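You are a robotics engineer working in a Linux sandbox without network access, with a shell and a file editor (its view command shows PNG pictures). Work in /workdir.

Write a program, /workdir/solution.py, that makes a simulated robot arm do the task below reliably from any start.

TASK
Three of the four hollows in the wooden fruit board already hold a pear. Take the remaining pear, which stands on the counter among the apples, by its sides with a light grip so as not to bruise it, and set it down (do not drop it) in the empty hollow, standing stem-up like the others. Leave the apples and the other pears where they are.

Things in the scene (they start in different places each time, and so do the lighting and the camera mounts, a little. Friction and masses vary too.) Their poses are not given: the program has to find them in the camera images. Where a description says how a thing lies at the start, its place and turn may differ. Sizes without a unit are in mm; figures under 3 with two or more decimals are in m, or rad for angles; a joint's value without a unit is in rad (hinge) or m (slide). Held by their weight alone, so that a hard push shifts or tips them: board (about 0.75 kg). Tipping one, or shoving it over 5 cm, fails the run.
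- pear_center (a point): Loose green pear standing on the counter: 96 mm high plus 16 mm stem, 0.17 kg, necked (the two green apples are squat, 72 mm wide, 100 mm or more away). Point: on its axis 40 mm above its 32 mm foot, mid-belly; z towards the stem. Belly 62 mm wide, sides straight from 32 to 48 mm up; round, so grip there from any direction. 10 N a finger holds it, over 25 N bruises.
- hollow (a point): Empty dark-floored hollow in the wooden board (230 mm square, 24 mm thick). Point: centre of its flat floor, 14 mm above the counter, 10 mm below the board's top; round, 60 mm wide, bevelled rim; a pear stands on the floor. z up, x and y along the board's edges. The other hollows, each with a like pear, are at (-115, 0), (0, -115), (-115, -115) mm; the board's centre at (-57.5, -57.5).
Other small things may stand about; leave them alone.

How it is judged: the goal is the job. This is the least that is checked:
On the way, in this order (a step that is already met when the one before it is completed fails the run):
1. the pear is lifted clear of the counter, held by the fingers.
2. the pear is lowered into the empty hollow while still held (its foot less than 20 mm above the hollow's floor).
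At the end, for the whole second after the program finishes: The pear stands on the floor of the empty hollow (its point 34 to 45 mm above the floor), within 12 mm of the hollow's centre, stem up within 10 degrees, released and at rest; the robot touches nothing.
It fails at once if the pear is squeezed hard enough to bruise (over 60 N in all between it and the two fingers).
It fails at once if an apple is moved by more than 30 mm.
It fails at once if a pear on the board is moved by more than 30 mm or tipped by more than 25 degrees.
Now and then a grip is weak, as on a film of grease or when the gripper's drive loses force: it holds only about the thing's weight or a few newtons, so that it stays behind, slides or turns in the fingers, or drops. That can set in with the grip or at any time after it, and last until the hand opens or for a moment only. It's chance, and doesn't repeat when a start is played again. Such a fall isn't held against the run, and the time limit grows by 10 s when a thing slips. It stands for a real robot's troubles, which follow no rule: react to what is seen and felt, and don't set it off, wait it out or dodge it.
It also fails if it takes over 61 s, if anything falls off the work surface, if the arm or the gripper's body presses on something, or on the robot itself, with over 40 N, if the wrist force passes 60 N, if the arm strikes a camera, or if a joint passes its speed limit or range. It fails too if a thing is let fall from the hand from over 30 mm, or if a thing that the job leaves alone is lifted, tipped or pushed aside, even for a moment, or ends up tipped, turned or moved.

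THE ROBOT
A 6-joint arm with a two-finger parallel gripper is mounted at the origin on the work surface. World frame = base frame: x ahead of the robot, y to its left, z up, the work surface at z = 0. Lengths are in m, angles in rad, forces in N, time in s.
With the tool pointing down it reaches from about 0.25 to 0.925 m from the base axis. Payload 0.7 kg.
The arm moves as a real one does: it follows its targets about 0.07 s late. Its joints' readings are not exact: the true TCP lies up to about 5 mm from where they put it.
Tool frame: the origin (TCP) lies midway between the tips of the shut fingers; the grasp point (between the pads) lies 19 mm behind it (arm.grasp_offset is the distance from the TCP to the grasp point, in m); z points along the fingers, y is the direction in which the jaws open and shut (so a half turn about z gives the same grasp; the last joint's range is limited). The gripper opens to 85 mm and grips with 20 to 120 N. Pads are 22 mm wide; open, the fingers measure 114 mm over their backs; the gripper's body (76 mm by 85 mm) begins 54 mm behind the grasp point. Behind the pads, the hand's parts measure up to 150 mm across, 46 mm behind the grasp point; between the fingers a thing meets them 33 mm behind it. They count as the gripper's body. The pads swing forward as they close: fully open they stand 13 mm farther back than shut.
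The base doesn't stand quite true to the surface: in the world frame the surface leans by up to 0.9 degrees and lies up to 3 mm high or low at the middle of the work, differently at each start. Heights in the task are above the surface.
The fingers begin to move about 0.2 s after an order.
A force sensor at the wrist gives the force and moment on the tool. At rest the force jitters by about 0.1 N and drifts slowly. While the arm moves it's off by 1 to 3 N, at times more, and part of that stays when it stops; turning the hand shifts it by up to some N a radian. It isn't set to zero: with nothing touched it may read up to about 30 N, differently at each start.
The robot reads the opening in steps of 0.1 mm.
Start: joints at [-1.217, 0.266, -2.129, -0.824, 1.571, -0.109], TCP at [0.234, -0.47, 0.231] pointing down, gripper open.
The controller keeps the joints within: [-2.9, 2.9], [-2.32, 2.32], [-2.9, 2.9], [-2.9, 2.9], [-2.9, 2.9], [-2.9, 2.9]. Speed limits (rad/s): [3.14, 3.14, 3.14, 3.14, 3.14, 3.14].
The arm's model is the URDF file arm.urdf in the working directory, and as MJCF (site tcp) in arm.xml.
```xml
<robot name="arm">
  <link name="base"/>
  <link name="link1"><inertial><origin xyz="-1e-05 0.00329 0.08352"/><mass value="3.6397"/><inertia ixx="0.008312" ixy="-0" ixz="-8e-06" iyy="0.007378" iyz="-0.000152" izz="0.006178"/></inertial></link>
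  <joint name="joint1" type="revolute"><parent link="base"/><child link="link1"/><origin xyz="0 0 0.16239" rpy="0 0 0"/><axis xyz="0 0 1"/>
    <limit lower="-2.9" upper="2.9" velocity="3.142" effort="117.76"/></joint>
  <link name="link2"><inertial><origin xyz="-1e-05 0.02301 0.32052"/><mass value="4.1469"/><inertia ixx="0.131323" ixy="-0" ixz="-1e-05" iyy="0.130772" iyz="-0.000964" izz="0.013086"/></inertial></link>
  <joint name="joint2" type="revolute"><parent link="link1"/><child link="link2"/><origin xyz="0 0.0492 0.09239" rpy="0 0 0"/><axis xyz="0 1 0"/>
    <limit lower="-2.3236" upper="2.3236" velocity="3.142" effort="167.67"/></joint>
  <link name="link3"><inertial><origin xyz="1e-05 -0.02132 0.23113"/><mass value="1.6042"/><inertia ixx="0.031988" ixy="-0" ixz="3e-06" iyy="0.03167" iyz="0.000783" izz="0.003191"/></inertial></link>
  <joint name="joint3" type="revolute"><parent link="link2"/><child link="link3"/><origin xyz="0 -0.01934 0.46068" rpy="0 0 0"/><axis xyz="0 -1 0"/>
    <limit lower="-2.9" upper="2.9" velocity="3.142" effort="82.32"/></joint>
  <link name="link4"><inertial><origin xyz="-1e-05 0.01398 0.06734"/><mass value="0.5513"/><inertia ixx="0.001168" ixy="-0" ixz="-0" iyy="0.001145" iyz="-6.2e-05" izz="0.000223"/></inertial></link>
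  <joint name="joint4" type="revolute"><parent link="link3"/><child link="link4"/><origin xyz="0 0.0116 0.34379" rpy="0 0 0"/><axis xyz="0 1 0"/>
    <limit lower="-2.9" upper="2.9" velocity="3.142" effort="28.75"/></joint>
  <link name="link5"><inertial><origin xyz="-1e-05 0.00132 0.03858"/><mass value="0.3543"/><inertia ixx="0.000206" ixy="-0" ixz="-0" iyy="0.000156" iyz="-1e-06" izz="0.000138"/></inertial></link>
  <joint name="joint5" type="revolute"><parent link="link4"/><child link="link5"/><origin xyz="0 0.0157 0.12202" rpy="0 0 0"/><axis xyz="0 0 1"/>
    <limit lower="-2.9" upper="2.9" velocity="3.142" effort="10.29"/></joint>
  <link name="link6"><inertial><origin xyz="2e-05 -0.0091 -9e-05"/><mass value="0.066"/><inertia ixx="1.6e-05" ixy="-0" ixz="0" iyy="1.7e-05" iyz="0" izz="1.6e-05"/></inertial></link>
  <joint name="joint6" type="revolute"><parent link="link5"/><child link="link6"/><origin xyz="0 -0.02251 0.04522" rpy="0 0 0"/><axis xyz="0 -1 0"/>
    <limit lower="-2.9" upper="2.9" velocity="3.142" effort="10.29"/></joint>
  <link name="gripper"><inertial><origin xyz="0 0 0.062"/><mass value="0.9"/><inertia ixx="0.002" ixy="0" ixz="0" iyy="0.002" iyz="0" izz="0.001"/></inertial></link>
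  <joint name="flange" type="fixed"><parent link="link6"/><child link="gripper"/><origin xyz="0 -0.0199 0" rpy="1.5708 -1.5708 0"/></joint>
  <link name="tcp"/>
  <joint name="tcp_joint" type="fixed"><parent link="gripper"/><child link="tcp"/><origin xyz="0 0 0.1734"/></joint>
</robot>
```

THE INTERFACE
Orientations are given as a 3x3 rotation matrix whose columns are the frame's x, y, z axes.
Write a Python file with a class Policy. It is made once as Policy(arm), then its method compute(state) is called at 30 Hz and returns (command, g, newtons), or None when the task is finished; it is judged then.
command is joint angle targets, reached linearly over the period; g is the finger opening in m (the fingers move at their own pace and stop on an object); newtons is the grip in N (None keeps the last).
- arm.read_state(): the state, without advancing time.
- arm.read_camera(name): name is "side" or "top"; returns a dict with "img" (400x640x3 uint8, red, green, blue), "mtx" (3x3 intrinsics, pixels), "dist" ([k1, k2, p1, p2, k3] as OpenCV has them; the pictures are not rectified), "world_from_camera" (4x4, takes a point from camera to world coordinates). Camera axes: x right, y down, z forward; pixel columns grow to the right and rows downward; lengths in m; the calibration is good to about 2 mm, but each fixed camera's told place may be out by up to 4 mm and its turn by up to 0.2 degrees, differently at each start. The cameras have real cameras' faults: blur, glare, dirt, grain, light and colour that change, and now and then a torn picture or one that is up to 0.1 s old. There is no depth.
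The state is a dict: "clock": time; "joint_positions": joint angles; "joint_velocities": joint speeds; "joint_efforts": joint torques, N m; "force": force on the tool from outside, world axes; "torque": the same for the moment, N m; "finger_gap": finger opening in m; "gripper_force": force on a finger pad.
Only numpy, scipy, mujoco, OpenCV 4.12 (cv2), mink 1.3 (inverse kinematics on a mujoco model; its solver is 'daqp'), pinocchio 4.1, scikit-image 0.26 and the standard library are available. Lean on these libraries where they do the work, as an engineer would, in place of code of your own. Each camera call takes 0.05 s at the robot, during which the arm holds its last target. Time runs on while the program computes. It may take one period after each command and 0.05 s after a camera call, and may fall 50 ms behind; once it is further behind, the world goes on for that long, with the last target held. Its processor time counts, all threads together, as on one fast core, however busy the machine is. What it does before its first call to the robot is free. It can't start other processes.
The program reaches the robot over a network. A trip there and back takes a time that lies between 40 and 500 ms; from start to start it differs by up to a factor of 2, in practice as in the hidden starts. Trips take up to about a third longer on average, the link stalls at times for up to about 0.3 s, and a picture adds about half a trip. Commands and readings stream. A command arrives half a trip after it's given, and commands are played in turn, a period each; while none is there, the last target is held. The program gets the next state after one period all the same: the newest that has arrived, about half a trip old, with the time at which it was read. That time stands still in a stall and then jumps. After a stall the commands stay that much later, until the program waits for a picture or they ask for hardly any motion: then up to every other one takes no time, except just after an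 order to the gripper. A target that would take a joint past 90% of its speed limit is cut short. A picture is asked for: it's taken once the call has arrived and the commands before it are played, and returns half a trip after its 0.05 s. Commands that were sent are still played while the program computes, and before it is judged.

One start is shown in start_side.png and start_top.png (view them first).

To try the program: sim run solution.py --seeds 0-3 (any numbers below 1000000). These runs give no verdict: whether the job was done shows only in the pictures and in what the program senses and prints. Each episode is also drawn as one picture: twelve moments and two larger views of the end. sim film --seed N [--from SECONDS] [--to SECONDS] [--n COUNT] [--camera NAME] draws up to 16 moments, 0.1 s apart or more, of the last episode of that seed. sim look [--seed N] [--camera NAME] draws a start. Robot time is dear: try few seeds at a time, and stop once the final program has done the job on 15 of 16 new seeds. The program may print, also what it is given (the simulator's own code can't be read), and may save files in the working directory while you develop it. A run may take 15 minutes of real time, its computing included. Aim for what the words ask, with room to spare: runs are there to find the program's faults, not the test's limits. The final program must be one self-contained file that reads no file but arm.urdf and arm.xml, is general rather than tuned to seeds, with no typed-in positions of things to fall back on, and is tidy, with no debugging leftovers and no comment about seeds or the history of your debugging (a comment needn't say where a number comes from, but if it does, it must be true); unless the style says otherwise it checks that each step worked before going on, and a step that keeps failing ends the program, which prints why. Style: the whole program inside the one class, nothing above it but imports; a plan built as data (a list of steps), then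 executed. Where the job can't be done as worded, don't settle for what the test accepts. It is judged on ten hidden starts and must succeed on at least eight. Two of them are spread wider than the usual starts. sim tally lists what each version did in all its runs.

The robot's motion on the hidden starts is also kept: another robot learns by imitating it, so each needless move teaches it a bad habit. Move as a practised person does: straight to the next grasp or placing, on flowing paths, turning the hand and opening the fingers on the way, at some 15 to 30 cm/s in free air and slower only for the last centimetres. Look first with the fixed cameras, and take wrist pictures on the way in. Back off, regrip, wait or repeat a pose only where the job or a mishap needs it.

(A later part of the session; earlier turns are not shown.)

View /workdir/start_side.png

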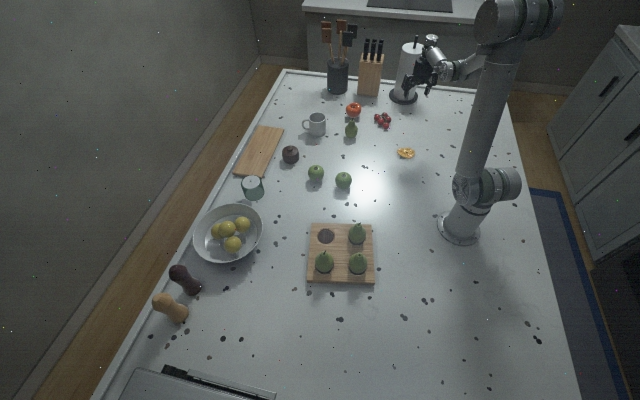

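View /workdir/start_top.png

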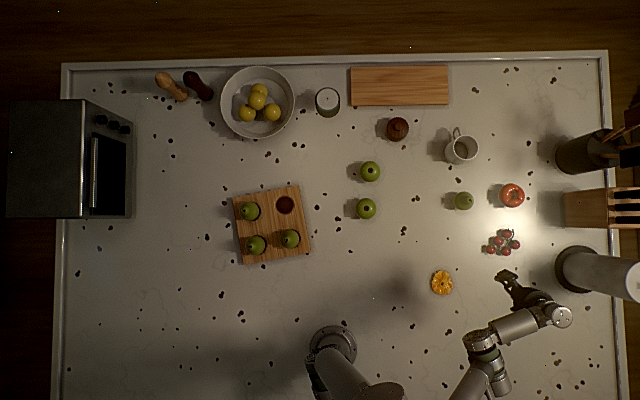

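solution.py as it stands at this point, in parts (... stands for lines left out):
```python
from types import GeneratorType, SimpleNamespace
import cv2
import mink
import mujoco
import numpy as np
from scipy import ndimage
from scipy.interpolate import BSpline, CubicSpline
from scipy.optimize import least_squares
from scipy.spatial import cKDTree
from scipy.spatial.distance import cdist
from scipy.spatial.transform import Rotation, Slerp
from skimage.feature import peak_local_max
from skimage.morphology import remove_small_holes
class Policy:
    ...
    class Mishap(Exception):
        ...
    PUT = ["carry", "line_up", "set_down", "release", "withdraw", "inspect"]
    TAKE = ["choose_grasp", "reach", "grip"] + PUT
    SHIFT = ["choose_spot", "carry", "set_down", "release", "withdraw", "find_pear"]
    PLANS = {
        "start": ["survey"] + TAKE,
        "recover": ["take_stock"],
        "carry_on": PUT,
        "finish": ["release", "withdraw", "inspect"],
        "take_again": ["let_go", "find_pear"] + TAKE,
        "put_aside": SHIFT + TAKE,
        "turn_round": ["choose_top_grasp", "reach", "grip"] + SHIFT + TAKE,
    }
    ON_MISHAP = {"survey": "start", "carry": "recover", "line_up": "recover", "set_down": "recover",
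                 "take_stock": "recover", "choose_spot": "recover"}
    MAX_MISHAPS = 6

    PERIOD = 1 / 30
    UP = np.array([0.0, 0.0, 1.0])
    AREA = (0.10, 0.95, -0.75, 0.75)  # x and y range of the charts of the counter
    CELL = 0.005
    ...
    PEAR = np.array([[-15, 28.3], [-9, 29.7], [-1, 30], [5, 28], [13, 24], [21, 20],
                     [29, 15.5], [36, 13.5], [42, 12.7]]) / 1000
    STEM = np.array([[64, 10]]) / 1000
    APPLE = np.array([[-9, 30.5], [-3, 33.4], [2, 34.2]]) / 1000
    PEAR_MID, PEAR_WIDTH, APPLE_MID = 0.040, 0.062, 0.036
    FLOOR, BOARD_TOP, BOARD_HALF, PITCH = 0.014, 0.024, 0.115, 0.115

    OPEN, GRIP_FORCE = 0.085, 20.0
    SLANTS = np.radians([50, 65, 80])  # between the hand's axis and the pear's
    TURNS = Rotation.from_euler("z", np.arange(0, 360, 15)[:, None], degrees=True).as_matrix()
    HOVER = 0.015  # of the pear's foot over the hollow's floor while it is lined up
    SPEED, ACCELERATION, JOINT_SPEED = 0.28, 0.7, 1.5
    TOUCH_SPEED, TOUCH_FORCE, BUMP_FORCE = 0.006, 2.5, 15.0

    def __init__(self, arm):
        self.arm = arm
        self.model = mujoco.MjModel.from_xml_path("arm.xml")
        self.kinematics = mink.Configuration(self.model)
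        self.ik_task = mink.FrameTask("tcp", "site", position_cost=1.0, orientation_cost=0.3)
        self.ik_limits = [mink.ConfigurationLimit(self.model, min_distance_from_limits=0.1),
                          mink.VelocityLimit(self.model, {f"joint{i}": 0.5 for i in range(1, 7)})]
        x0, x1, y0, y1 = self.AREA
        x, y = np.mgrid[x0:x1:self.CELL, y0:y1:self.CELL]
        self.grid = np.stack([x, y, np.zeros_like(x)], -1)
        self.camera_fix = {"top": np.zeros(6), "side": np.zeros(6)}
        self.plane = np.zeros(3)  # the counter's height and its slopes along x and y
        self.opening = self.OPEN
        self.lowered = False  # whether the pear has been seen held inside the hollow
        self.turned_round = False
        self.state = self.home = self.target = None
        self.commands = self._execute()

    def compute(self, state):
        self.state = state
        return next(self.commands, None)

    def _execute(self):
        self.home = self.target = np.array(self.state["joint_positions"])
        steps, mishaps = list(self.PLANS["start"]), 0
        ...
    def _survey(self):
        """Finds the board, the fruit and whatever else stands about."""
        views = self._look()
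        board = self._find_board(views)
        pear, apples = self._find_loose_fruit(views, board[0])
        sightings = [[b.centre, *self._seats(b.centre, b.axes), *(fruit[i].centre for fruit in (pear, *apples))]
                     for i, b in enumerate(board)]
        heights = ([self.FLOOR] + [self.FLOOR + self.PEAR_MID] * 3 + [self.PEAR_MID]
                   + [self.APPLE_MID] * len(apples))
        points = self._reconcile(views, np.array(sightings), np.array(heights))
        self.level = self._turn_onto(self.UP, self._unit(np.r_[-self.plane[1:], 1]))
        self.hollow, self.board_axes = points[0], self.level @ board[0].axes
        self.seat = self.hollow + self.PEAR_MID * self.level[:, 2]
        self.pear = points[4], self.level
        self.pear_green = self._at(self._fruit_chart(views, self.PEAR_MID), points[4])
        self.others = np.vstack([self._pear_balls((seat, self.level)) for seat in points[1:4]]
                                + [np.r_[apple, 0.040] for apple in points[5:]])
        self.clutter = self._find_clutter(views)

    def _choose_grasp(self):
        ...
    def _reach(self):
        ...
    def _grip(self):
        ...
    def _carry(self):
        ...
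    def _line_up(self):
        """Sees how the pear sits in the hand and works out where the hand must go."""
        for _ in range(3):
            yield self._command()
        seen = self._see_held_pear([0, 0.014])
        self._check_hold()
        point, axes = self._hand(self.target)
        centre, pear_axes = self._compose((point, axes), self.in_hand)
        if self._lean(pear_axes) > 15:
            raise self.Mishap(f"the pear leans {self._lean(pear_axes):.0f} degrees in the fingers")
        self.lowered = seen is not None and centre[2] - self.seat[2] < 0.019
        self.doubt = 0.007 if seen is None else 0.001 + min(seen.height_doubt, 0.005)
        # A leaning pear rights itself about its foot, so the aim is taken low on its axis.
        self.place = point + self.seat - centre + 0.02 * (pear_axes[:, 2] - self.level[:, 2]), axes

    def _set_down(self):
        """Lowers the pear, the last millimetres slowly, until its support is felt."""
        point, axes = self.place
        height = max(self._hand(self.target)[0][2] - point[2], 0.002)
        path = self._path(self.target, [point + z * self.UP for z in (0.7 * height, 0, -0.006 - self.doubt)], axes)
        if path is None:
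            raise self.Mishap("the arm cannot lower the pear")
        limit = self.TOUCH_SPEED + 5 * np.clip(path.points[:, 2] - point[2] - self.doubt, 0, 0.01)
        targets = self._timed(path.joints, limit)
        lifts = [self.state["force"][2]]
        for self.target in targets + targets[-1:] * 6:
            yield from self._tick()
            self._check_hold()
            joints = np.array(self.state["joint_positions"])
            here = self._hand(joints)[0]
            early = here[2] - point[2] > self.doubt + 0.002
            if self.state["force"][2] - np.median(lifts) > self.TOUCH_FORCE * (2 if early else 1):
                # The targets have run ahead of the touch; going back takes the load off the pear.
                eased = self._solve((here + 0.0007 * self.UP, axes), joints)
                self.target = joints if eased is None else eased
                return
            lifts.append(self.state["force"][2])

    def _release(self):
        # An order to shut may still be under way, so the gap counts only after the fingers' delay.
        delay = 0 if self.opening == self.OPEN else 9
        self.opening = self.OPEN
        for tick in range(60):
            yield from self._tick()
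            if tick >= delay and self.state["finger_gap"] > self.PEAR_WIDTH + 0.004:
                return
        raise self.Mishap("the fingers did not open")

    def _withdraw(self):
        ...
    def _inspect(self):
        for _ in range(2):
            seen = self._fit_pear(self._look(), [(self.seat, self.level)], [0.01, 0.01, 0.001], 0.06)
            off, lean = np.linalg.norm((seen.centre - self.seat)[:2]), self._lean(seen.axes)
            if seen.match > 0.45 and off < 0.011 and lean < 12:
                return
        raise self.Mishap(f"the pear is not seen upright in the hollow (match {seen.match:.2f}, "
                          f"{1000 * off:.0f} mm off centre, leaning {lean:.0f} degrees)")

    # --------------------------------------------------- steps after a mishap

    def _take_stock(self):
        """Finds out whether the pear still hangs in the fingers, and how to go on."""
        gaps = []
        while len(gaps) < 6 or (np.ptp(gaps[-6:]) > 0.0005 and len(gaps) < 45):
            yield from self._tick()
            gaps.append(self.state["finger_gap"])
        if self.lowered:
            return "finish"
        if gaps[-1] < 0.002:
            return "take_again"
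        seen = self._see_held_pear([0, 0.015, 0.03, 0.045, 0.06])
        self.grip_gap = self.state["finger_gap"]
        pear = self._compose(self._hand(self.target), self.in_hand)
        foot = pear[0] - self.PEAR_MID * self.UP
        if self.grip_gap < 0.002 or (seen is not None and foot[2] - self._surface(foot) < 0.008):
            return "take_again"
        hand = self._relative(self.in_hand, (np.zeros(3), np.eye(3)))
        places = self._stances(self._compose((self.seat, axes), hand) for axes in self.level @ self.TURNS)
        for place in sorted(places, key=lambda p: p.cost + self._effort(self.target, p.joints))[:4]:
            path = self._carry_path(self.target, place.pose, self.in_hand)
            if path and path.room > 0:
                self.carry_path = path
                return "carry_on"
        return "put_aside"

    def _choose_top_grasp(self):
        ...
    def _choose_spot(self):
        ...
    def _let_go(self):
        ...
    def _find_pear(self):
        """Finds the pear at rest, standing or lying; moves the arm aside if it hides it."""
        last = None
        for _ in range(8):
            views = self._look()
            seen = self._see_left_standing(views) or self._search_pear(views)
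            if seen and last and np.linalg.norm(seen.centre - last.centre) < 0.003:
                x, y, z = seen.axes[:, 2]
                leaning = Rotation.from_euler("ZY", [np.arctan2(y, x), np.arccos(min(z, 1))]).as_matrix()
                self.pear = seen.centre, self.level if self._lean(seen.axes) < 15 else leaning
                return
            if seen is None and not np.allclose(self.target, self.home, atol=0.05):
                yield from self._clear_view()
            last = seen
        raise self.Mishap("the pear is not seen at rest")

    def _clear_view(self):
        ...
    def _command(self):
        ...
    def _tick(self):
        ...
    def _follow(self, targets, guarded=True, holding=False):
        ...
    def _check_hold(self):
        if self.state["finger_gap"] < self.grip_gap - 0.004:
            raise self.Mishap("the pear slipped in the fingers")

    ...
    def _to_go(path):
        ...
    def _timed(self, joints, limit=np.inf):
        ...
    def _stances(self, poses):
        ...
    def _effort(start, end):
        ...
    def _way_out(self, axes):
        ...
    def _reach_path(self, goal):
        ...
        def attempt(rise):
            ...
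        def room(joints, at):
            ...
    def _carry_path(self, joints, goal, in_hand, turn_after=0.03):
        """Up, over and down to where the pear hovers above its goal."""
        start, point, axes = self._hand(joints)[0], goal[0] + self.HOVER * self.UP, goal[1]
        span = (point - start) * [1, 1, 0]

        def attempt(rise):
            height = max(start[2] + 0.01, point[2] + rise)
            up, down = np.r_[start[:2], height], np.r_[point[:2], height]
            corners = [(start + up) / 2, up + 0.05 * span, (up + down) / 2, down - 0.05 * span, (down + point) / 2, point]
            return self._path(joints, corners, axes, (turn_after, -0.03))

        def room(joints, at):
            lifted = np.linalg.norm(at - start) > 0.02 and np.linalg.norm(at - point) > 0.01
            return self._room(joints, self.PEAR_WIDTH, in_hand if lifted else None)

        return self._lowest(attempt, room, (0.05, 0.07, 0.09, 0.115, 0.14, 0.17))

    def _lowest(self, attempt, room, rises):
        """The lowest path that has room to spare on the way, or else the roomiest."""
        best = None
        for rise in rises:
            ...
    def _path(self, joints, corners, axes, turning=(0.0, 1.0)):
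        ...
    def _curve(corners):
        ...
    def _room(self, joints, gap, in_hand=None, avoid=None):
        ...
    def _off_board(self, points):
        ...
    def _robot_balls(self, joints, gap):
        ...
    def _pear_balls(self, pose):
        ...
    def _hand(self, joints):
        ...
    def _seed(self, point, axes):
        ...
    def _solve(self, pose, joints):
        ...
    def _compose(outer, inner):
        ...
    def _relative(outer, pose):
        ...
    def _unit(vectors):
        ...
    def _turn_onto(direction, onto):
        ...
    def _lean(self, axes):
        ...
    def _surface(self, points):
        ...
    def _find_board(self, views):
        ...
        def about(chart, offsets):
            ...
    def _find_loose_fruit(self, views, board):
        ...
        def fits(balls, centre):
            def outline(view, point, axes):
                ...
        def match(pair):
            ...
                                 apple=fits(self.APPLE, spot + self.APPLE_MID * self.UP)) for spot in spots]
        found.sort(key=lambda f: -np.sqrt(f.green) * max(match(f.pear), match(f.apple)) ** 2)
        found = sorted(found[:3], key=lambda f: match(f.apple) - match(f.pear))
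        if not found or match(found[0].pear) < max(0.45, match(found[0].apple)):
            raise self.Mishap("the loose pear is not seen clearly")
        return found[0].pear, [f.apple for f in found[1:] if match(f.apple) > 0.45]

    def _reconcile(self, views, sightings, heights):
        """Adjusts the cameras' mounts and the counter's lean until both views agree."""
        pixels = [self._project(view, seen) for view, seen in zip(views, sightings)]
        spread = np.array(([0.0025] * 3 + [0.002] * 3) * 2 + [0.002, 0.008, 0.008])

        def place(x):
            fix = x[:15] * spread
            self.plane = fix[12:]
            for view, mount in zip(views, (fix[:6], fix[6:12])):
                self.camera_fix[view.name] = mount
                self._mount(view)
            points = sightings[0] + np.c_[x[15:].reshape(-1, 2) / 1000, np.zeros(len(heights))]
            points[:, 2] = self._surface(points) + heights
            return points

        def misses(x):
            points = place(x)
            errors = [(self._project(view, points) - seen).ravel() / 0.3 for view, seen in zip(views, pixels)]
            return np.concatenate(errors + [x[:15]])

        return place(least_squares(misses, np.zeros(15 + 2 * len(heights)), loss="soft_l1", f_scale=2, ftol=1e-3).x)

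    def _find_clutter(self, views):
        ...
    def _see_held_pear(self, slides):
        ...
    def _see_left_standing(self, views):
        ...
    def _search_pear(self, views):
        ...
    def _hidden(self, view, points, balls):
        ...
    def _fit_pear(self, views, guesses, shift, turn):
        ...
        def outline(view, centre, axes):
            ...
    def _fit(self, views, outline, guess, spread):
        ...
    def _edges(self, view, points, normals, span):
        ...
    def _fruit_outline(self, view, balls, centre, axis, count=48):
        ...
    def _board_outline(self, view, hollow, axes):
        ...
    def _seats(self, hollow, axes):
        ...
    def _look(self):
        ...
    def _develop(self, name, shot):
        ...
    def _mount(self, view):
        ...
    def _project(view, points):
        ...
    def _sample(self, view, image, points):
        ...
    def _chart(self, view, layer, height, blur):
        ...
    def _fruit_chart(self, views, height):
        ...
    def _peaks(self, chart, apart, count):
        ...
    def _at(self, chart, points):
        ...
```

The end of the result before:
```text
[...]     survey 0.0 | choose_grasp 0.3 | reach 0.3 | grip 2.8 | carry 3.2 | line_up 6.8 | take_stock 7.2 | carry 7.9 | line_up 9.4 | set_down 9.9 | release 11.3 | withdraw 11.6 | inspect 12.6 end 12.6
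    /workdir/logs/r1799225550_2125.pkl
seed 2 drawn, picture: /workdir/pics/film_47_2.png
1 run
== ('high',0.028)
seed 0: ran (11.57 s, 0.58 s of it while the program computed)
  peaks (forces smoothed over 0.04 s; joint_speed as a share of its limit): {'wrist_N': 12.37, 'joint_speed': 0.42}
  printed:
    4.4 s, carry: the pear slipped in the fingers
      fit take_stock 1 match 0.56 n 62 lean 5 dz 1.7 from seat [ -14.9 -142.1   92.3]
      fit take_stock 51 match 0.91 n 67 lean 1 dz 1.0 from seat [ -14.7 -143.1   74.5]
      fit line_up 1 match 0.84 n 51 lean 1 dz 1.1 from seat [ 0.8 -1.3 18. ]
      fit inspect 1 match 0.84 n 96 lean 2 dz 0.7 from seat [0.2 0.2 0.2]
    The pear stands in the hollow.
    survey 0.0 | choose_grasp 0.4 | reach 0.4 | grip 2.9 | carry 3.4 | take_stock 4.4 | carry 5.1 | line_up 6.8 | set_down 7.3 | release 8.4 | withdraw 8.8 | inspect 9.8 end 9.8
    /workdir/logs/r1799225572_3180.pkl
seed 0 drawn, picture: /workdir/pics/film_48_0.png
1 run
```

```bash
cd /workdir; python - <<'E'
exec(open('dev/ed.py').read())
rep("HOVER = 0.015","HOVER = 0.024")
rep("self.grip_gap - 0.004","self.grip_gap - 0.002")
rep("        self.lowered = seen is not None and centre[2] - self.seat[2] < 0.019\n","")
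rep('''        for self.target in targets + targets[-1:] * 6:
''','''        for target in targets + targets[-1:] * 6:
            self.target = target
''')
rep('''            early = here''','''            self.lowered |= np.linalg.norm(here + axes @ self.in_hand[0] - self.seat) < 0.015
            early = here''')
rep("whether the pear has been seen held inside the hollow","whether the held pear has been brought down into the hollow")
rep("(0.7 * height, 0,","(0.75 * height, 0,")
rep("path.points[:, 2] - point[2] - self.doubt, 0, 0.01)","path.points[:, 2] - point[2] - self.doubt, 0, 0.012)")
rep("(0.05, 0.07, 0.09, 0.115, 0.14, 0.17)","(0.04, 0.06, 0.08, 0.105, 0.13, 0.16)")
between("            off, lean = np.linalg","    # --------------------------------------------------- steps after",'''            if self._is_seated(seen):
                return
        raise self.Mishap("the pear is not seen upright in the hollow")

    def _is_seated(self, seen):
        return seen.match > 0.45 and np.linalg.norm(seen.centre - self.seat) < 0.011 and self._lean(seen.axes) < 12

''')
rep('''                x, y, z = seen.axes[:, 2]
''','''                if self.lowered and self._is_seated(seen):
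                    return "done"
                x, y, z = seen.axes[:, 2]
''')
rep('''        "turn_round": [''','''        "done": [],
        "turn_round": [''')
rep('''        "done": [],
        "turn_round": ["choose_top_grasp", "reach", "grip"] + SHIFT + TAKE,
''','''        "turn_round": ["choose_top_grasp", "reach", "grip"] + SHIFT + TAKE,
        "done": [],
''')
rep('''        hand = self._relative(self.in_hand''','''        if seen is None and self.grip_gap < self.PEAR_WIDTH - 0.007:
            raise self.Mishap("the fingers hold something, but the pear is not seen in them")
        hand = self._relative(self.in_hand''')
between("        sightings = [[","        self.level =",'''        loose = [pear, *apples]
        sightings = [[fit.centre, *self._seats(fit.centre, fit.axes), *(fruit[i].centre for fruit in loose)]
                     for i, fit in enumerate(board)]
        matches = [[fit.match] * 4 + [fruit[i].match for fruit in loose] for i, fit in enumerate(board)]
        heights = [self.FLOOR] + [self.FLOOR + self.PEAR_MID] * 3 + [self.PEAR_MID] + [self.APPLE_MID] * len(apples)
        points = self._reconcile(views, np.array(sightings), np.array(matches), np.array(heights))
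''')
rep("def _reconcile(self, views, sightings, heights):","def _reconcile(self, views, sightings, matches, heights):")
rep('''            errors = [(self._project(view, points) - seen).ravel() / 0.3 for view, seen in zip(views, pixels)]
            return np.concatenate(errors + [x[:15]])''','''            errors = np.array([self._project(view, points) for view in views]) - pixels
            return np.r_[(errors * trust[..., None]).ravel(), x[:15]]''')
rep('''        spread = np.array(([0.0025]''','''        trust = np.interp(matches, [0.4, 0.7], [0.3, 3.0])  # per pixel
        spread = np.array(([0.0025]''')
between("        self.opening = self.OPEN\n        self.lowered","        self.commands",'''        self.state = self.home = self.target = None
        self.opening = self.OPEN
        # Set by the survey; level is a frame square to the counter, seat the goal for the pear's point.
        self.level = self.hollow = self.board_axes = self.seat = self.others = self.clutter = None
        self.pear = self.pear_green = None
        # Handed from step to step; doubt is how far out the height of place may be.
        self.reach_path = self.carry_path = self.in_hand = self.grip_gap = self.place = self.doubt = None
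        self.lowered = False  # whether the held pear has been brought down into the hollow
        self.turned_round = False
''')
save()
E
cat solution.py; awk 'length>120' solution.py
```

```text
from types import GeneratorType, SimpleNamespace

import cv2
import mink
import mujoco
import numpy as np
from scipy import ndimage
from scipy.interpolate import BSpline, CubicSpline
from scipy.optimize import least_squares
from scipy.spatial import cKDTree
from scipy.spatial.distance import cdist
from scipy.spatial.transform import Rotation, Slerp
from skimage.feature import peak_local_max
from skimage.morphology import remove_small_holes


class Policy:
    """Stands the loose pear in the empty hollow of the fruit board.

    Things are found by colour and located by fitting their outlines in both
    fixed cameras. The pear is taller than the hand is deep, so its belly is
    gripped with the hand slanted. The job is a list of steps. A step whose check
    fails raises Mishap, and another list takes over; a step may also return
    the name of the list to go on with.

    A pose is (point, axes). The hand's pose is that of the grasp point; the
    pear's is that of the middle of its belly, with z towards the stem.
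    """

    class Mishap(Exception):
        """A step did not work; the message says why."""

    PUT = ["carry", "line_up", "set_down", "release", "withdraw", "inspect"]
    TAKE = ["choose_grasp", "reach", "grip"] + PUT
    SHIFT = ["choose_spot", "carry", "set_down", "release", "withdraw", "find_pear"]
    PLANS = {
        "start": ["survey"] + TAKE,
        "recover": ["take_stock"],
        "carry_on": PUT,
        "finish": ["release", "withdraw", "inspect"],
        "take_again": ["let_go", "find_pear"] + TAKE,
        "put_aside": SHIFT + TAKE,
        "turn_round": ["choose_top_grasp", "reach", "grip"] + SHIFT + TAKE,
        "done": [],
    }
    ON_MISHAP = {"survey": "start", "carry": "recover", "line_up": "recover", "set_down": "recover",
                 "take_stock": "recover", "choose_spot": "recover"}
    MAX_MISHAPS = 6

    PERIOD = 1 / 30
    UP = np.array([0.0, 0.0, 1.0])
    AREA = (0.10, 0.95, -0.75, 0.75)  # x and y range of the charts of the counter
    CELL = 0.005

    # Fruit as strings of balls: (height above the belly's middle, radius).
    PEAR = np.array([[-15, 28.3], [-9, 29.7], [-1, 30], [5, 28], [13, 24], [21, 20],
                     [29, 15.5], [36, 13.5], [42, 12.7]]) / 1000
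    STEM = np.array([[64, 10]]) / 1000
    APPLE = np.array([[-9, 30.5], [-3, 33.4], [2, 34.2]]) / 1000
    PEAR_MID, PEAR_WIDTH, APPLE_MID = 0.040, 0.062, 0.036
    FLOOR, BOARD_TOP, BOARD_HALF, PITCH = 0.014, 0.024, 0.115, 0.115

    OPEN, GRIP_FORCE = 0.085, 20.0
    SLANTS = np.radians([50, 65, 80])  # between the hand's axis and the pear's
    TURNS = Rotation.from_euler("z", np.arange(0, 360, 15)[:, None], degrees=True).as_matrix()
    HOVER = 0.024  # of the pear's foot over the hollow's floor while it is lined up
    SPEED, ACCELERATION, JOINT_SPEED = 0.28, 0.7, 1.5
    TOUCH_SPEED, TOUCH_FORCE, BUMP_FORCE = 0.006, 2.5, 15.0

    def __init__(self, arm):
        self.arm = arm
        self.model = mujoco.MjModel.from_xml_path("arm.xml")
        self.kinematics = mink.Configuration(self.model)
        self.ik_task = mink.FrameTask("tcp", "site", position_cost=1.0, orientation_cost=0.3)
        self.ik_limits = [mink.ConfigurationLimit(self.model, min_distance_from_limits=0.1),
                          mink.VelocityLimit(self.model, {f"joint{i}": 0.5 for i in range(1, 7)})]
        x0, x1, y0, y1 = self.AREA
        x, y = np.mgrid[x0:x1:self.CELL, y0:y1:self.CELL]
        self.grid = np.stack([x, y, np.zeros_like(x)], -1)
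        self.camera_fix = {"top": np.zeros(6), "side": np.zeros(6)}
        self.plane = np.zeros(3)  # the counter's height and its slopes along x and y
        self.state = self.home = self.target = None
        self.opening = self.OPEN
        # Set by the survey; level is a frame square to the counter, seat the goal for the pear's point.
        self.level = self.hollow = self.board_axes = self.seat = self.others = self.clutter = None
        self.pear = self.pear_green = None
        # Handed from step to step; doubt is how far out the height of place may be.
        self.reach_path = self.carry_path = self.in_hand = self.grip_gap = self.place = self.doubt = None
        self.lowered = False  # whether the held pear has been brought down into the hollow
        self.turned_round = False
        self.commands = self._execute()

    def compute(self, state):
        self.state = state
        return next(self.commands, None)

    def _execute(self):
        self.home = self.target = np.array(self.state["joint_positions"])
        steps, mishaps = list(self.PLANS["start"]), 0
        while steps:
            step = steps.pop(0)
            try:
                switch = getattr(self, "_" + step)()
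                if isinstance(switch, GeneratorType):
                    switch = yield from switch
            except self.Mishap as mishap:
                mishaps += 1
                print(f"{self.state['clock']:.1f} s, {step}: {mishap}")
                if mishaps > self.MAX_MISHAPS:
                    print(f"Giving up after {mishaps} failed steps, the last being {step}.")
                    return
                switch = self.ON_MISHAP.get(step, "take_again")
            if switch:
                steps = list(self.PLANS[switch])
        print("The pear stands in the hollow.")

    # ------------------------------------------------------------------ steps

    def _survey(self):
        """Finds the board, the fruit and whatever else stands about."""
        views = self._look()
        board = self._find_board(views)
        pear, apples = self._find_loose_fruit(views, board[0])
        loose = [pear, *apples]
        sightings = [[fit.centre, *self._seats(fit.centre, fit.axes), *(fruit[i].centre for fruit in loose)]
                     for i, fit in enumerate(board)]
        matches = [[fit.match] * 4 + [fruit[i].match for fruit in loose] for i, fit in enumerate(board)]
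        heights = [self.FLOOR] + [self.FLOOR + self.PEAR_MID] * 3 + [self.PEAR_MID] + [self.APPLE_MID] * len(apples)
        points = self._reconcile(views, np.array(sightings), np.array(matches), np.array(heights))
        self.level = self._turn_onto(self.UP, self._unit(np.r_[-self.plane[1:], 1]))
        self.hollow, self.board_axes = points[0], self.level @ board[0].axes
        self.seat = self.hollow + self.PEAR_MID * self.level[:, 2]
        self.pear = points[4], self.level
        self.pear_green = self._at(self._fruit_chart(views, self.PEAR_MID), points[4])
        self.others = np.vstack([self._pear_balls((seat, self.level)) for seat in points[1:4]]
                                + [np.r_[apple, 0.040] for apple in points[5:]])
        self.clutter = self._find_clutter(views)

    def _choose_grasp(self):
        """Picks the sides to take and to set the pear from, and the paths between."""
        centre, axes = self.pear
        start, options = self._hand(self.target)[0], []
        for slant in self.SLANTS[:1] if self._lean(axes) < 15 else self.SLANTS:
            for flip in (0, np.pi):
                sides = self.TURNS @ Rotation.from_euler("YZ", [np.pi - slant, flip]).as_matrix()
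                places = self._stances((self.seat, side) for side in self.level @ sides)
                for pick in self._stances((centre, side) for side in axes @ sides):
                    detour = np.linalg.norm(centre + 0.12 * self._way_out(pick.pose[1]) - start)
                    cost = pick.cost + 0.5 * self._effort(self.target, pick.joints) + 5 * detour + slant
                    pairs = [(cost + place.cost + self._effort(pick.joints, place.joints), pick, place)
                             for place in places]
                    options += sorted(pairs, key=lambda pair: pair[0])[:2]
        best = None
        for _, pick, place in sorted(options, key=lambda option: option[0])[:16]:
            in_hand = self._relative(pick.pose, self.pear)
            reach = self._reach_path(pick.pose)
            carry = reach and self._carry_path(reach.joints[-1], place.pose, in_hand)
            if carry and (best is None or min(reach.room, carry.room) > best[0]):
                best = min(reach.room, carry.room), reach, carry, in_hand
                if best[0] > 0.006:
                    break
        if self._lean(axes) > 60 and (best is None or best[0] < (-0.005 if self.turned_round else 0.004)):
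            return "turn_round"
        if best is None or best[0] < -0.005:
            raise self.Mishap("there is no clear way to take the pear to the hollow")
        _, self.reach_path, self.carry_path, self.in_hand = best

    def _reach(self):
        targets = self._timed(self.reach_path.joints, 0.04 + 3.5 * self._to_go(self.reach_path))
        # The fingers start late, so they are told to shut just before the hand arrives.
        yield from self._follow(targets[:-3])
        self.opening = 0.0
        yield from self._follow(targets[-3:])

    def _grip(self):
        gaps, self.lowered = [], False
        for _ in range(60):
            yield from self._tick()
            gaps.append(self.state["finger_gap"])
            firm = self.state["gripper_force"] > 0.5 * self.GRIP_FORCE
            if len(gaps) > 8 and gaps[-1] < self.OPEN - 0.01 and np.ptp(gaps[-2 if firm else -8:]) < 0.0005:
                break
        self.grip_gap = gaps[-1]
        if abs(self.grip_gap - self.PEAR_WIDTH) > 0.007:
            raise self.Mishap(f"the fingers stopped at {1000 * self.grip_gap:.0f} mm, not on the pear's belly")
        if not firm:
            raise self.Mishap("the grip is weak")

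    def _carry(self):
        to_go = self._to_go(self.carry_path)
        limit = np.minimum(0.04 + 3.5 * to_go, 0.08 + 2.5 * (to_go[0] - to_go))
        yield from self._follow(self._timed(self.carry_path.joints, limit), holding=True)

    def _line_up(self):
        """Sees how the pear sits in the hand and works out where the hand must go."""
        for _ in range(3):
            yield self._command()
        seen = self._see_held_pear([0, 0.014])
        self._check_hold()
        point, axes = self._hand(self.target)
        centre, pear_axes = self._compose((point, axes), self.in_hand)
        if self._lean(pear_axes) > 15:
            raise self.Mishap(f"the pear leans {self._lean(pear_axes):.0f} degrees in the fingers")
        self.doubt = 0.007 if seen is None else 0.001 + min(seen.height_doubt, 0.005)
        # A leaning pear rights itself about its foot, so the aim is taken low on its axis.
        self.place = point + self.seat - centre + 0.02 * (pear_axes[:, 2] - self.level[:, 2]), axes

    def _set_down(self):
        """Lowers the pear, the last millimetres slowly, until its support is felt."""
        point, axes = self.place
        height = max(self._hand(self.target)[0][2] - point[2], 0.002)
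        path = self._path(self.target, [point + z * self.UP for z in (0.75 * height, 0, -0.006 - self.doubt)], axes)
        if path is None:
            raise self.Mishap("the arm cannot lower the pear")
        limit = self.TOUCH_SPEED + 5 * np.clip(path.points[:, 2] - point[2] - self.doubt, 0, 0.012)
        targets = self._timed(path.joints, limit)
        lifts = [self.state["force"][2]]
        for target in targets + targets[-1:] * 6:
            self.target = target
            yield from self._tick()
            self._check_hold()
            joints = np.array(self.state["joint_positions"])
            here = self._hand(joints)[0]
            self.lowered |= np.linalg.norm(here + axes @ self.in_hand[0] - self.seat) < 0.015
            early = here[2] - point[2] > self.doubt + 0.002
            if self.state["force"][2] - np.median(lifts) > self.TOUCH_FORCE * (2 if early else 1):
                # The targets have run ahead of the touch; going back takes the load off the pear.
                eased = self._solve((here + 0.0007 * self.UP, axes), joints)
                self.target = joints if eased is None else eased
                return
            lifts.append(self.state["force"][2])

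    def _release(self):
        # An order to shut may still be under way, so the gap counts only after the fingers' delay.
        delay = 0 if self.opening == self.OPEN else 9
        self.opening = self.OPEN
        for tick in range(60):
            yield from self._tick()
            if tick >= delay and self.state["finger_gap"] > self.PEAR_WIDTH + 0.004:
                return
        raise self.Mishap("the fingers did not open")

    def _withdraw(self):
        point, axes = self._hand(self.target)
        away = self._way_out(axes)
        path = self._path(self.target, [point + 0.06 * away, point + 0.12 * away], axes)
        if path is None:
            raise self.Mishap("the hand cannot back away from the pear")
        yield from self._follow(self._timed(path.joints), guarded=False)

    def _inspect(self):
        for _ in range(2):
            seen = self._fit_pear(self._look(), [(self.seat, self.level)], [0.01, 0.01, 0.001], 0.06)
            if self._is_seated(seen):
                return
        raise self.Mishap("the pear is not seen upright in the hollow")

    def _is_seated(self, seen):
        return seen.match > 0.45 and np.linalg.norm(seen.centre - self.seat) < 0.011 and self._lean(seen.axes) < 12

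    # --------------------------------------------------- steps after a mishap

    def _take_stock(self):
        """Finds out whether the pear still hangs in the fingers, and how to go on."""
        gaps = []
        while len(gaps) < 6 or (np.ptp(gaps[-6:]) > 0.0005 and len(gaps) < 45):
            yield from self._tick()
            gaps.append(self.state["finger_gap"])
        if self.lowered:
            return "finish"
        if gaps[-1] < 0.002:
            return "take_again"
        seen = self._see_held_pear([0, 0.015, 0.03, 0.045, 0.06])
        self.grip_gap = self.state["finger_gap"]
        pear = self._compose(self._hand(self.target), self.in_hand)
        foot = pear[0] - self.PEAR_MID * self.UP
        if self.grip_gap < 0.002 or (seen is not None and foot[2] - self._surface(foot) < 0.008):
            return "take_again"
        if seen is None and self.grip_gap < self.PEAR_WIDTH - 0.007:
            raise self.Mishap("the fingers hold something, but the pear is not seen in them")
        hand = self._relative(self.in_hand, (np.zeros(3), np.eye(3)))
        places = self._stances(self._compose((self.seat, axes), hand) for axes in self.level @ self.TURNS)
        for place in sorted(places, key=lambda p: p.cost + self._effort(self.target, p.joints))[:4]:
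            path = self._carry_path(self.target, place.pose, self.in_hand)
            if path and path.room > 0:
                self.carry_path = path
                return "carry_on"
        return "put_aside"

    def _choose_top_grasp(self):
        """A grasp from straight above, for a lying pear that cannot be stood up at one go."""
        centre, axes = self.pear
        self.turned_round = True
        jaws = [np.c_[np.cross(y, -self.UP), y, -self.UP] for y in (axes[:, 1], -axes[:, 1])]
< truncated lines 295-674 >
...   return place(least_squares(misses, np.zeros(15 + 2 * len(heights)), loss="soft_l1", f_scale=2, ftol=1e-3).x)

    def _find_clutter(self, views):
        """Points that both cameras see as filled by something other than counter or fruit."""
        cells = self.grid[::2, ::2]
        space = np.concatenate([cells + z * self.UP for z in np.arange(0.04, 0.101, 0.015)])
        disc = cv2.getStructuringElement(cv2.MORPH_ELLIPSE, (7, 7))
        filled, tinted = True, []
        for view in views:
            light = view.colour[..., 0]
            counter = cv2.medianBlur(np.clip(100 * light, 0, 255).astype(np.uint8), 61) / 100
            tint = np.hypot(view.colour[..., 1], view.colour[..., 2]) / (light + 0.1)
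            mask = ((np.abs(light - counter) > 0.2 * counter) | (tint > 0.2)).astype(np.uint8)
            mask = remove_small_holes(cv2.morphologyEx(mask, cv2.MORPH_CLOSE, disc) > 0, max_size=700)
            filled &= self._sample(view, cv2.morphologyEx(mask.astype(np.uint8), cv2.MORPH_OPEN, disc), space) > 0
            tinted.append(self._sample(view, cv2.blur(tint, (3, 3)), space))
        # Grey in one view and coloured in the other is a shadow in line with a thing.
        filled &= (np.min(tinted, axis=0) > 0.12) | (np.max(tinted, axis=0) < 0.3)
        # A thing rests on the counter, so a column counts only up to its first gap.
        filled = np.logical_and.accumulate(filled.reshape(-1, *cells.shape[:2]))
        points = space.reshape(-1, 3)[filled.ravel()]
        known = np.vstack([self.others, self._pear_balls(self.pear), self._robot_balls(self.target, self.OPEN)[:16]])
        apart = (cdist(points[:, :2], known[:, :2]) - known[:, 3]).min(1) > 0.03
        return cKDTree(points[apart & (self._off_board(points * [1, 1, 0]) > 0.03)])

    def _see_held_pear(self, slides):
        """Updates the pear's pose in the hand, allowing that it slid down or turned."""
        views = self._look()
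        hand = self._hand(self.target)
        centre, axes = self._compose(hand, self.in_hand)
        seen = self._fit_pear(views, [(centre, axes)], [0.005, 0.005, 0.003], 0.1)
        if seen.match < 0.75 or self._lean(seen.axes) > 6:
            turns = Rotation.from_rotvec(np.radians(range(-100, 101, 20))[:, None] * hand[1][:, 1]).as_matrix()
            # The neck cannot have turned into the palm.
            guesses = [(centre - slide * turned[:, 2], turned) for slide in slides for turned in turns @ axes
                       if turned[:, 2] @ hand[1][:, 2] > -0.93 or slide > 0.02]
            other = self._fit_pear(views, guesses, [0.005] * 3, 0.1)
            if other.match > seen.match + 0.05 and other.support > seen.support + 2:
                seen = other
        if seen.match < 0.45:
            return None
        self.in_hand = self._relative(hand, (seen.centre, seen.axes))
        return seen

    def _see_left_standing(self, views):
        """The pear, if it still stands where it was; for that one camera is enough."""
        if self._lean(self.pear[1]) > 15:
            return None
        seen = self._fit_pear(views, [self.pear], [0.01, 0.01, 0.0005], 0.1)
        green = max(self._sample(view, view.green, self._pear_balls(self.pear)[None, :3, :3]).mean() for view in views)
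        stands = seen.match > 0.7 and seen.points >= 40 and self._lean(seen.axes) < 8
        return seen if stands and green > 0.3 * self.pear_green else None

    def _search_pear(self, views):
        """The pear wherever it is, in any attitude; None unless it is in plain view."""
        attitudes = [np.eye(3)] + list(Rotation.from_euler(
            "ZY", [[turn, lean] for turn in range(0, 360, 30) for lean in (45, 95)], degrees=True).as_matrix())
        chart = np.maximum(self._fruit_chart(views, 0.035), self._fruit_chart(views, 0.055))
        to_others = cdist(self.grid[..., :2].reshape(-1, 2), self.others[:, :2]).min(1).reshape(chart.shape)
        chart[(to_others < 0.045) | (chart < 0.3 * self.pear_green)] = 0
        robot = self._robot_balls(self.target, self.OPEN)
        for spot in self._peaks(chart, 0.04, 2):
            centre = spot + (self._surface(spot) + (0.033 if self._off_board(spot) else 0.055)) * self.UP
            seen = self._fit_pear(views, [(centre - 0.005 * axes[:, 2], axes) for axes in attitudes], [0.01] * 3, 0.2)
            if seen.match > 0.55 and seen.points > 55 and cdist([seen.centre], self.others[:, :3]).min() > 0.045:
                along = self._pear_balls((seen.centre, seen.axes))[:, :3]
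                hidden = [self._hidden(view, along, robot + [0, 0, 0, margin]).any()
                          for view, margin in zip(views, (0.04, 0.01))]
                return seen if np.allclose(self.target, self.home, atol=0.05) or not any(hidden) else None
        return None

    def _hidden(self, view, points, balls):
        """Which points the camera cannot see for the balls."""
        rays, offsets = self._unit(points - view.eye), balls[:, :3] - view.eye
        depth = rays @ offsets.T
        in_line = (offsets ** 2).sum(1) - depth ** 2 < balls[:, 3] ** 2
        return (in_line & (depth < np.linalg.norm(points - view.eye, axis=1, keepdims=True) + 0.02)).any(1)

    def _fit_pear(self, views, guesses, shift, turn):
        """The best fit of the pear's unhidden outline, started from each guessed pose."""
        blocking = np.vstack([self.others, self._robot_balls(self.target, self.state["finger_gap"])])

        def outline(view, centre, axes):
            points, normals = self._fruit_outline(view, self.PEAR, centre, axes[:, 2])
            hidden = self._hidden(view, points + 0.002 * normals, blocking)
            return points[~hidden], normals[~hidden]

        fits = [self._fit(views, outline, guess, shift + [turn] * 3) for guess in guesses]
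        return max(fits, key=lambda fit: fit.support)

    # ------------------------------------------------------- fitting outlines

    def _fit(self, views, outline, guess, spread):
        """Moves a pose until its outline lies on the pictures' edges.

        spread is how far each shift and turn is expected to go; 0 locks it.
        The result's match, 0 to 1, is the share of the outline that lies on an edge;
        its support weighs that against how much of the outline is in view.
        """
        (centre, axes), moved = guess, np.zeros(6)
        prior = np.diag(1 / np.maximum(spread, 1e-6) ** 2)
        for span in (0.012, 0.010, 0.007, 0.005, 0.005):
            rows, gaps, weights = [], [], []
            for view in views:
                points, normals = outline(view, centre, axes)
                if len(points):
                    gap, strength = self._edges(view, points, normals, span)
                    rows.append(np.hstack([normals, np.cross(points - centre, normals)]))
                    gaps.append(gap)
                    weights.append(np.minimum(strength / max(np.median(strength), 0.04), 1))
            if sum(map(len, gaps)) < 12:
                return SimpleNamespace(centre=centre, axes=axes, match=0.0, points=0, support=-np.inf)
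            rows, gaps, weights = np.vstack(rows), np.hstack(gaps), np.hstack(weights)
            step = np.zeros(6)
            for scale in (span / 2, span / 4, 0.0015):
                trust = weights / (1 + ((gaps - rows @ step) / scale) ** 2) / 0.002 ** 2
                doubt = np.linalg.inv(rows.T * trust @ rows + prior)
                step = doubt @ (rows.T @ (trust * gaps) - prior @ moved)
            moved += step
            centre, axes = centre + step[:3], cv2.Rodrigues(step[3:])[0] @ axes
        match = np.mean(weights * np.exp(-0.5 * ((gaps - rows @ step) / 0.0015) ** 2))
        return SimpleNamespace(centre=centre, axes=axes, match=match, points=len(gaps),
                               support=(match - 0.4) * len(gaps), height_doubt=doubt[2, 2] ** 0.5)

    def _edges(self, view, points, normals, span):
        """Distance along each normal to a strong colour edge, and its strength.

        Near edges are preferred, and so are edges where green ends.
        """
        steps = np.arange(-span - 0.002, span + 0.0021, 0.001)
        probes = points[:, None] + steps[:, None] * normals[:, None]
        profile, green = self._sample(view, view.colour, probes), self._sample(view, view.green, probes)
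        change = (profile[:, 4:] - profile[:, :-4]) * [0.3, 1.5, 1.0]
        strength = np.linalg.norm(change, axis=-1) / (profile[..., 0].mean(1, keepdims=True) + 0.2)
        fading = np.maximum(green[:, :-4] - green[:, 4:], 0) / (green.max(1, keepdims=True) + 0.03)
        steps = steps[2:-2]
        best = (strength * (0.1 + fading) * np.exp(-0.5 * (steps / span) ** 2)).argmax(1)
        weight = strength ** 4 * (np.abs(steps - steps[best, None]) < 0.0035) + 1e-12
        return weight @ steps / weight.sum(1), strength[np.arange(len(best)), best]

    def _fruit_outline(self, view, balls, centre, axis, count=48):
        """Points and outward normals on the silhouette of a string of balls."""
        ray = self._unit(centre - view.eye)
        across = self._unit(np.cross(ray, view.axes[:, 1]))
        turn = np.linspace(0, 2 * np.pi, count, endpoint=False)[:, None]
        spokes = np.cos(turn) * across + np.sin(turn) * np.cross(ray, across)
        middles = centre + balls[:, :1] * axis
        scale = ((centre - view.eye) @ ray) / ((middles - view.eye) @ ray)
        flat = view.eye + (middles - view.eye) * scale[:, None] - centre
        along = spokes @ flat.T
        chord = (balls[:, 1] * scale) ** 2 - (flat ** 2).sum(1) + along ** 2
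        extent = np.where(chord > 0, along + np.sqrt(np.abs(chord)), 0)
        outer = extent.argmax(1)
        normals = self._unit(spokes * extent.max(1)[:, None] - flat[outer])
        return middles[outer] + balls[outer, 1:] * normals, normals

    def _board_outline(self, view, hollow, axes):
        """Points and outward normals on the silhouettes of the board and its three pears."""
        parts = [self._fruit_outline(view, self.PEAR, seat, axes[:, 2], 24) for seat in self._seats(hollow, axes)]
        middle = hollow + axes @ [-self.PITCH / 2, -self.PITCH / 2, -self.FLOOR]
        for out in (axes[:, 0], axes[:, 1], -axes[:, 0], -axes[:, 1]):
            along = np.cross(axes[:, 2], out)
            edge = middle + self.BOARD_HALF * out + np.linspace(-0.1, 0.1, 24)[:, None] * along
            if (view.eye - edge[0]) @ out < 0:
                edge += self.BOARD_TOP * axes[:, 2]
            normals = self._unit(np.cross(along, edge - view.eye))
            parts.append((edge, normals * np.sign(normals @ out)[:, None]))
        return tuple(np.vstack(part) for part in zip(*parts))

    def _seats(self, hollow, axes):
        offsets = self.PITCH * np.array([[-1, 0, 0], [0, -1, 0], [-1, -1, 0]]) + self.PEAR_MID * self.UP
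        return hollow + offsets @ axes.T

    # --------------------------------------------------------------- pictures

    def _look(self):
        shots = {name: self.arm.read_camera(name) for name in ("top", "side")}
        self.state = self.arm.read_state()
        return [self._develop(name, shot) for name, shot in shots.items()]

    def _develop(self, name, shot):
        """Balances a picture on the grey counter and marks what is green and what is wood."""
        view = SimpleNamespace(name=name, mtx=shot["mtx"], dist=np.ravel(shot["dist"]), told=shot["world_from_camera"])
        self._mount(view)
        counter = self._sample(view, shot["img"], self.grid[10:-50:4, 40:-40:4]).reshape(-1, 3).astype(float)
        counter = counter[(counter.min(1) > 2) & (counter.max(1) < 250)]
        if len(counter) < 50:
            raise self.Mishap(f"the {name} picture is blank")
        white = np.median(counter / counter.mean(1, keepdims=True), axis=0) * np.median(counter.mean(1))
        image = np.minimum(shot["img"].astype(np.float32) / white.astype(np.float32), float(255 / white.max()))
        # The colour's channels are brightness, green minus red, and green minus blue.
        colour = cv2.transform(cv2.GaussianBlur(image, (0, 0), 0.6), np.array([[1 / 3] * 3, [-1, 1, 0], [0, 1, -1]]))
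        small = cv2.resize(colour, None, fx=0.25, fy=0.25, interpolation=cv2.INTER_AREA)
        grey = (np.hypot(small[..., 1], small[..., 2]) < 0.15 * small[..., 0]).astype(np.float32)
        cast = cv2.GaussianBlur(small * grey[..., None], (0, 0), 4) / (cv2.GaussianBlur(grey, (0, 0), 4) + 0.02)[..., None]
        colour[..., 1:] -= cv2.resize(cast, image.shape[1::-1])[..., 1:]
        over_red, over_blue = (colour[..., i] / (colour[..., 0] + 0.08) for i in (1, 2))
        view.colour = colour
        view.green = np.maximum(np.minimum(over_red + 0.2 * over_blue, 0.5 * over_blue), 0)
        view.wood = np.maximum(np.minimum(-over_red, over_blue), 0)
        return view

    def _mount(self, view):
        fix = self.camera_fix[view.name]
        view.eye = view.told[:3, 3] + fix[:3]
        view.axes = cv2.Rodrigues(fix[3:])[0] @ view.told[:3, :3]

    @staticmethod
    def _project(view, points):
        local = (points - view.eye) @ view.axes
        x, y = local[..., 0] / local[..., 2], local[..., 1] / local[..., 2]
        k1, k2, p1, p2, k3 = view.dist
        r2 = x * x + y * y
        gain = 1 + r2 * (k1 + r2 * (k2 + r2 * k3))
        u = x * gain + 2 * p1 * x * y + p2 * (r2 + 2 * x * x)
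        v = y * gain + 2 * p2 * x * y + p1 * (r2 + 2 * y * y)
        return np.stack([view.mtx[0, 0] * u + view.mtx[0, 2], view.mtx[1, 1] * v + view.mtx[1, 2]], -1)

    def _sample(self, view, image, points):
        pixels = self._project(view, points).astype(np.float32)
        return cv2.remap(image, pixels, None, cv2.INTER_LINEAR, borderMode=cv2.BORDER_REPLICATE)

    def _chart(self, view, layer, height, blur):
        """A layer of a picture laid out over the counter at a given height."""
        points = self.grid + (height + self._surface(self.grid))[..., None] * self.UP
        return cv2.GaussianBlur(self._sample(view, layer, points), (0, 0), blur / self.CELL)

    def _fruit_chart(self, views, height):
        top, side = (self._chart(view, np.sqrt(view.green), height, 0.014) for view in views)
        return top * side

    def _peaks(self, chart, apart, count):
        return self.grid[tuple(peak_local_max(chart, min_distance=round(apart / self.CELL), num_peaks=count,
                                              exclude_border=False).T)]

    def _at(self, chart, points):
        cells = np.rint((points[..., :2] - self.grid[0, 0, :2]) / self.CELL).astype(int)
        cells = np.clip(cells, 0, np.array(chart.shape) - 1)
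        return chart[cells[..., 0], cells[..., 1]]
            corners = [(start + up) / 2, up + 0.05 * span, (up + down) / 2, down - 0.05 * span, (down + point) / 2, point]
        cast = cv2.GaussianBlur(small * grey[..., None], (0, 0), 4) / (cv2.GaussianBlur(grey, (0, 0), 4) + 0.02)[..., None]
```

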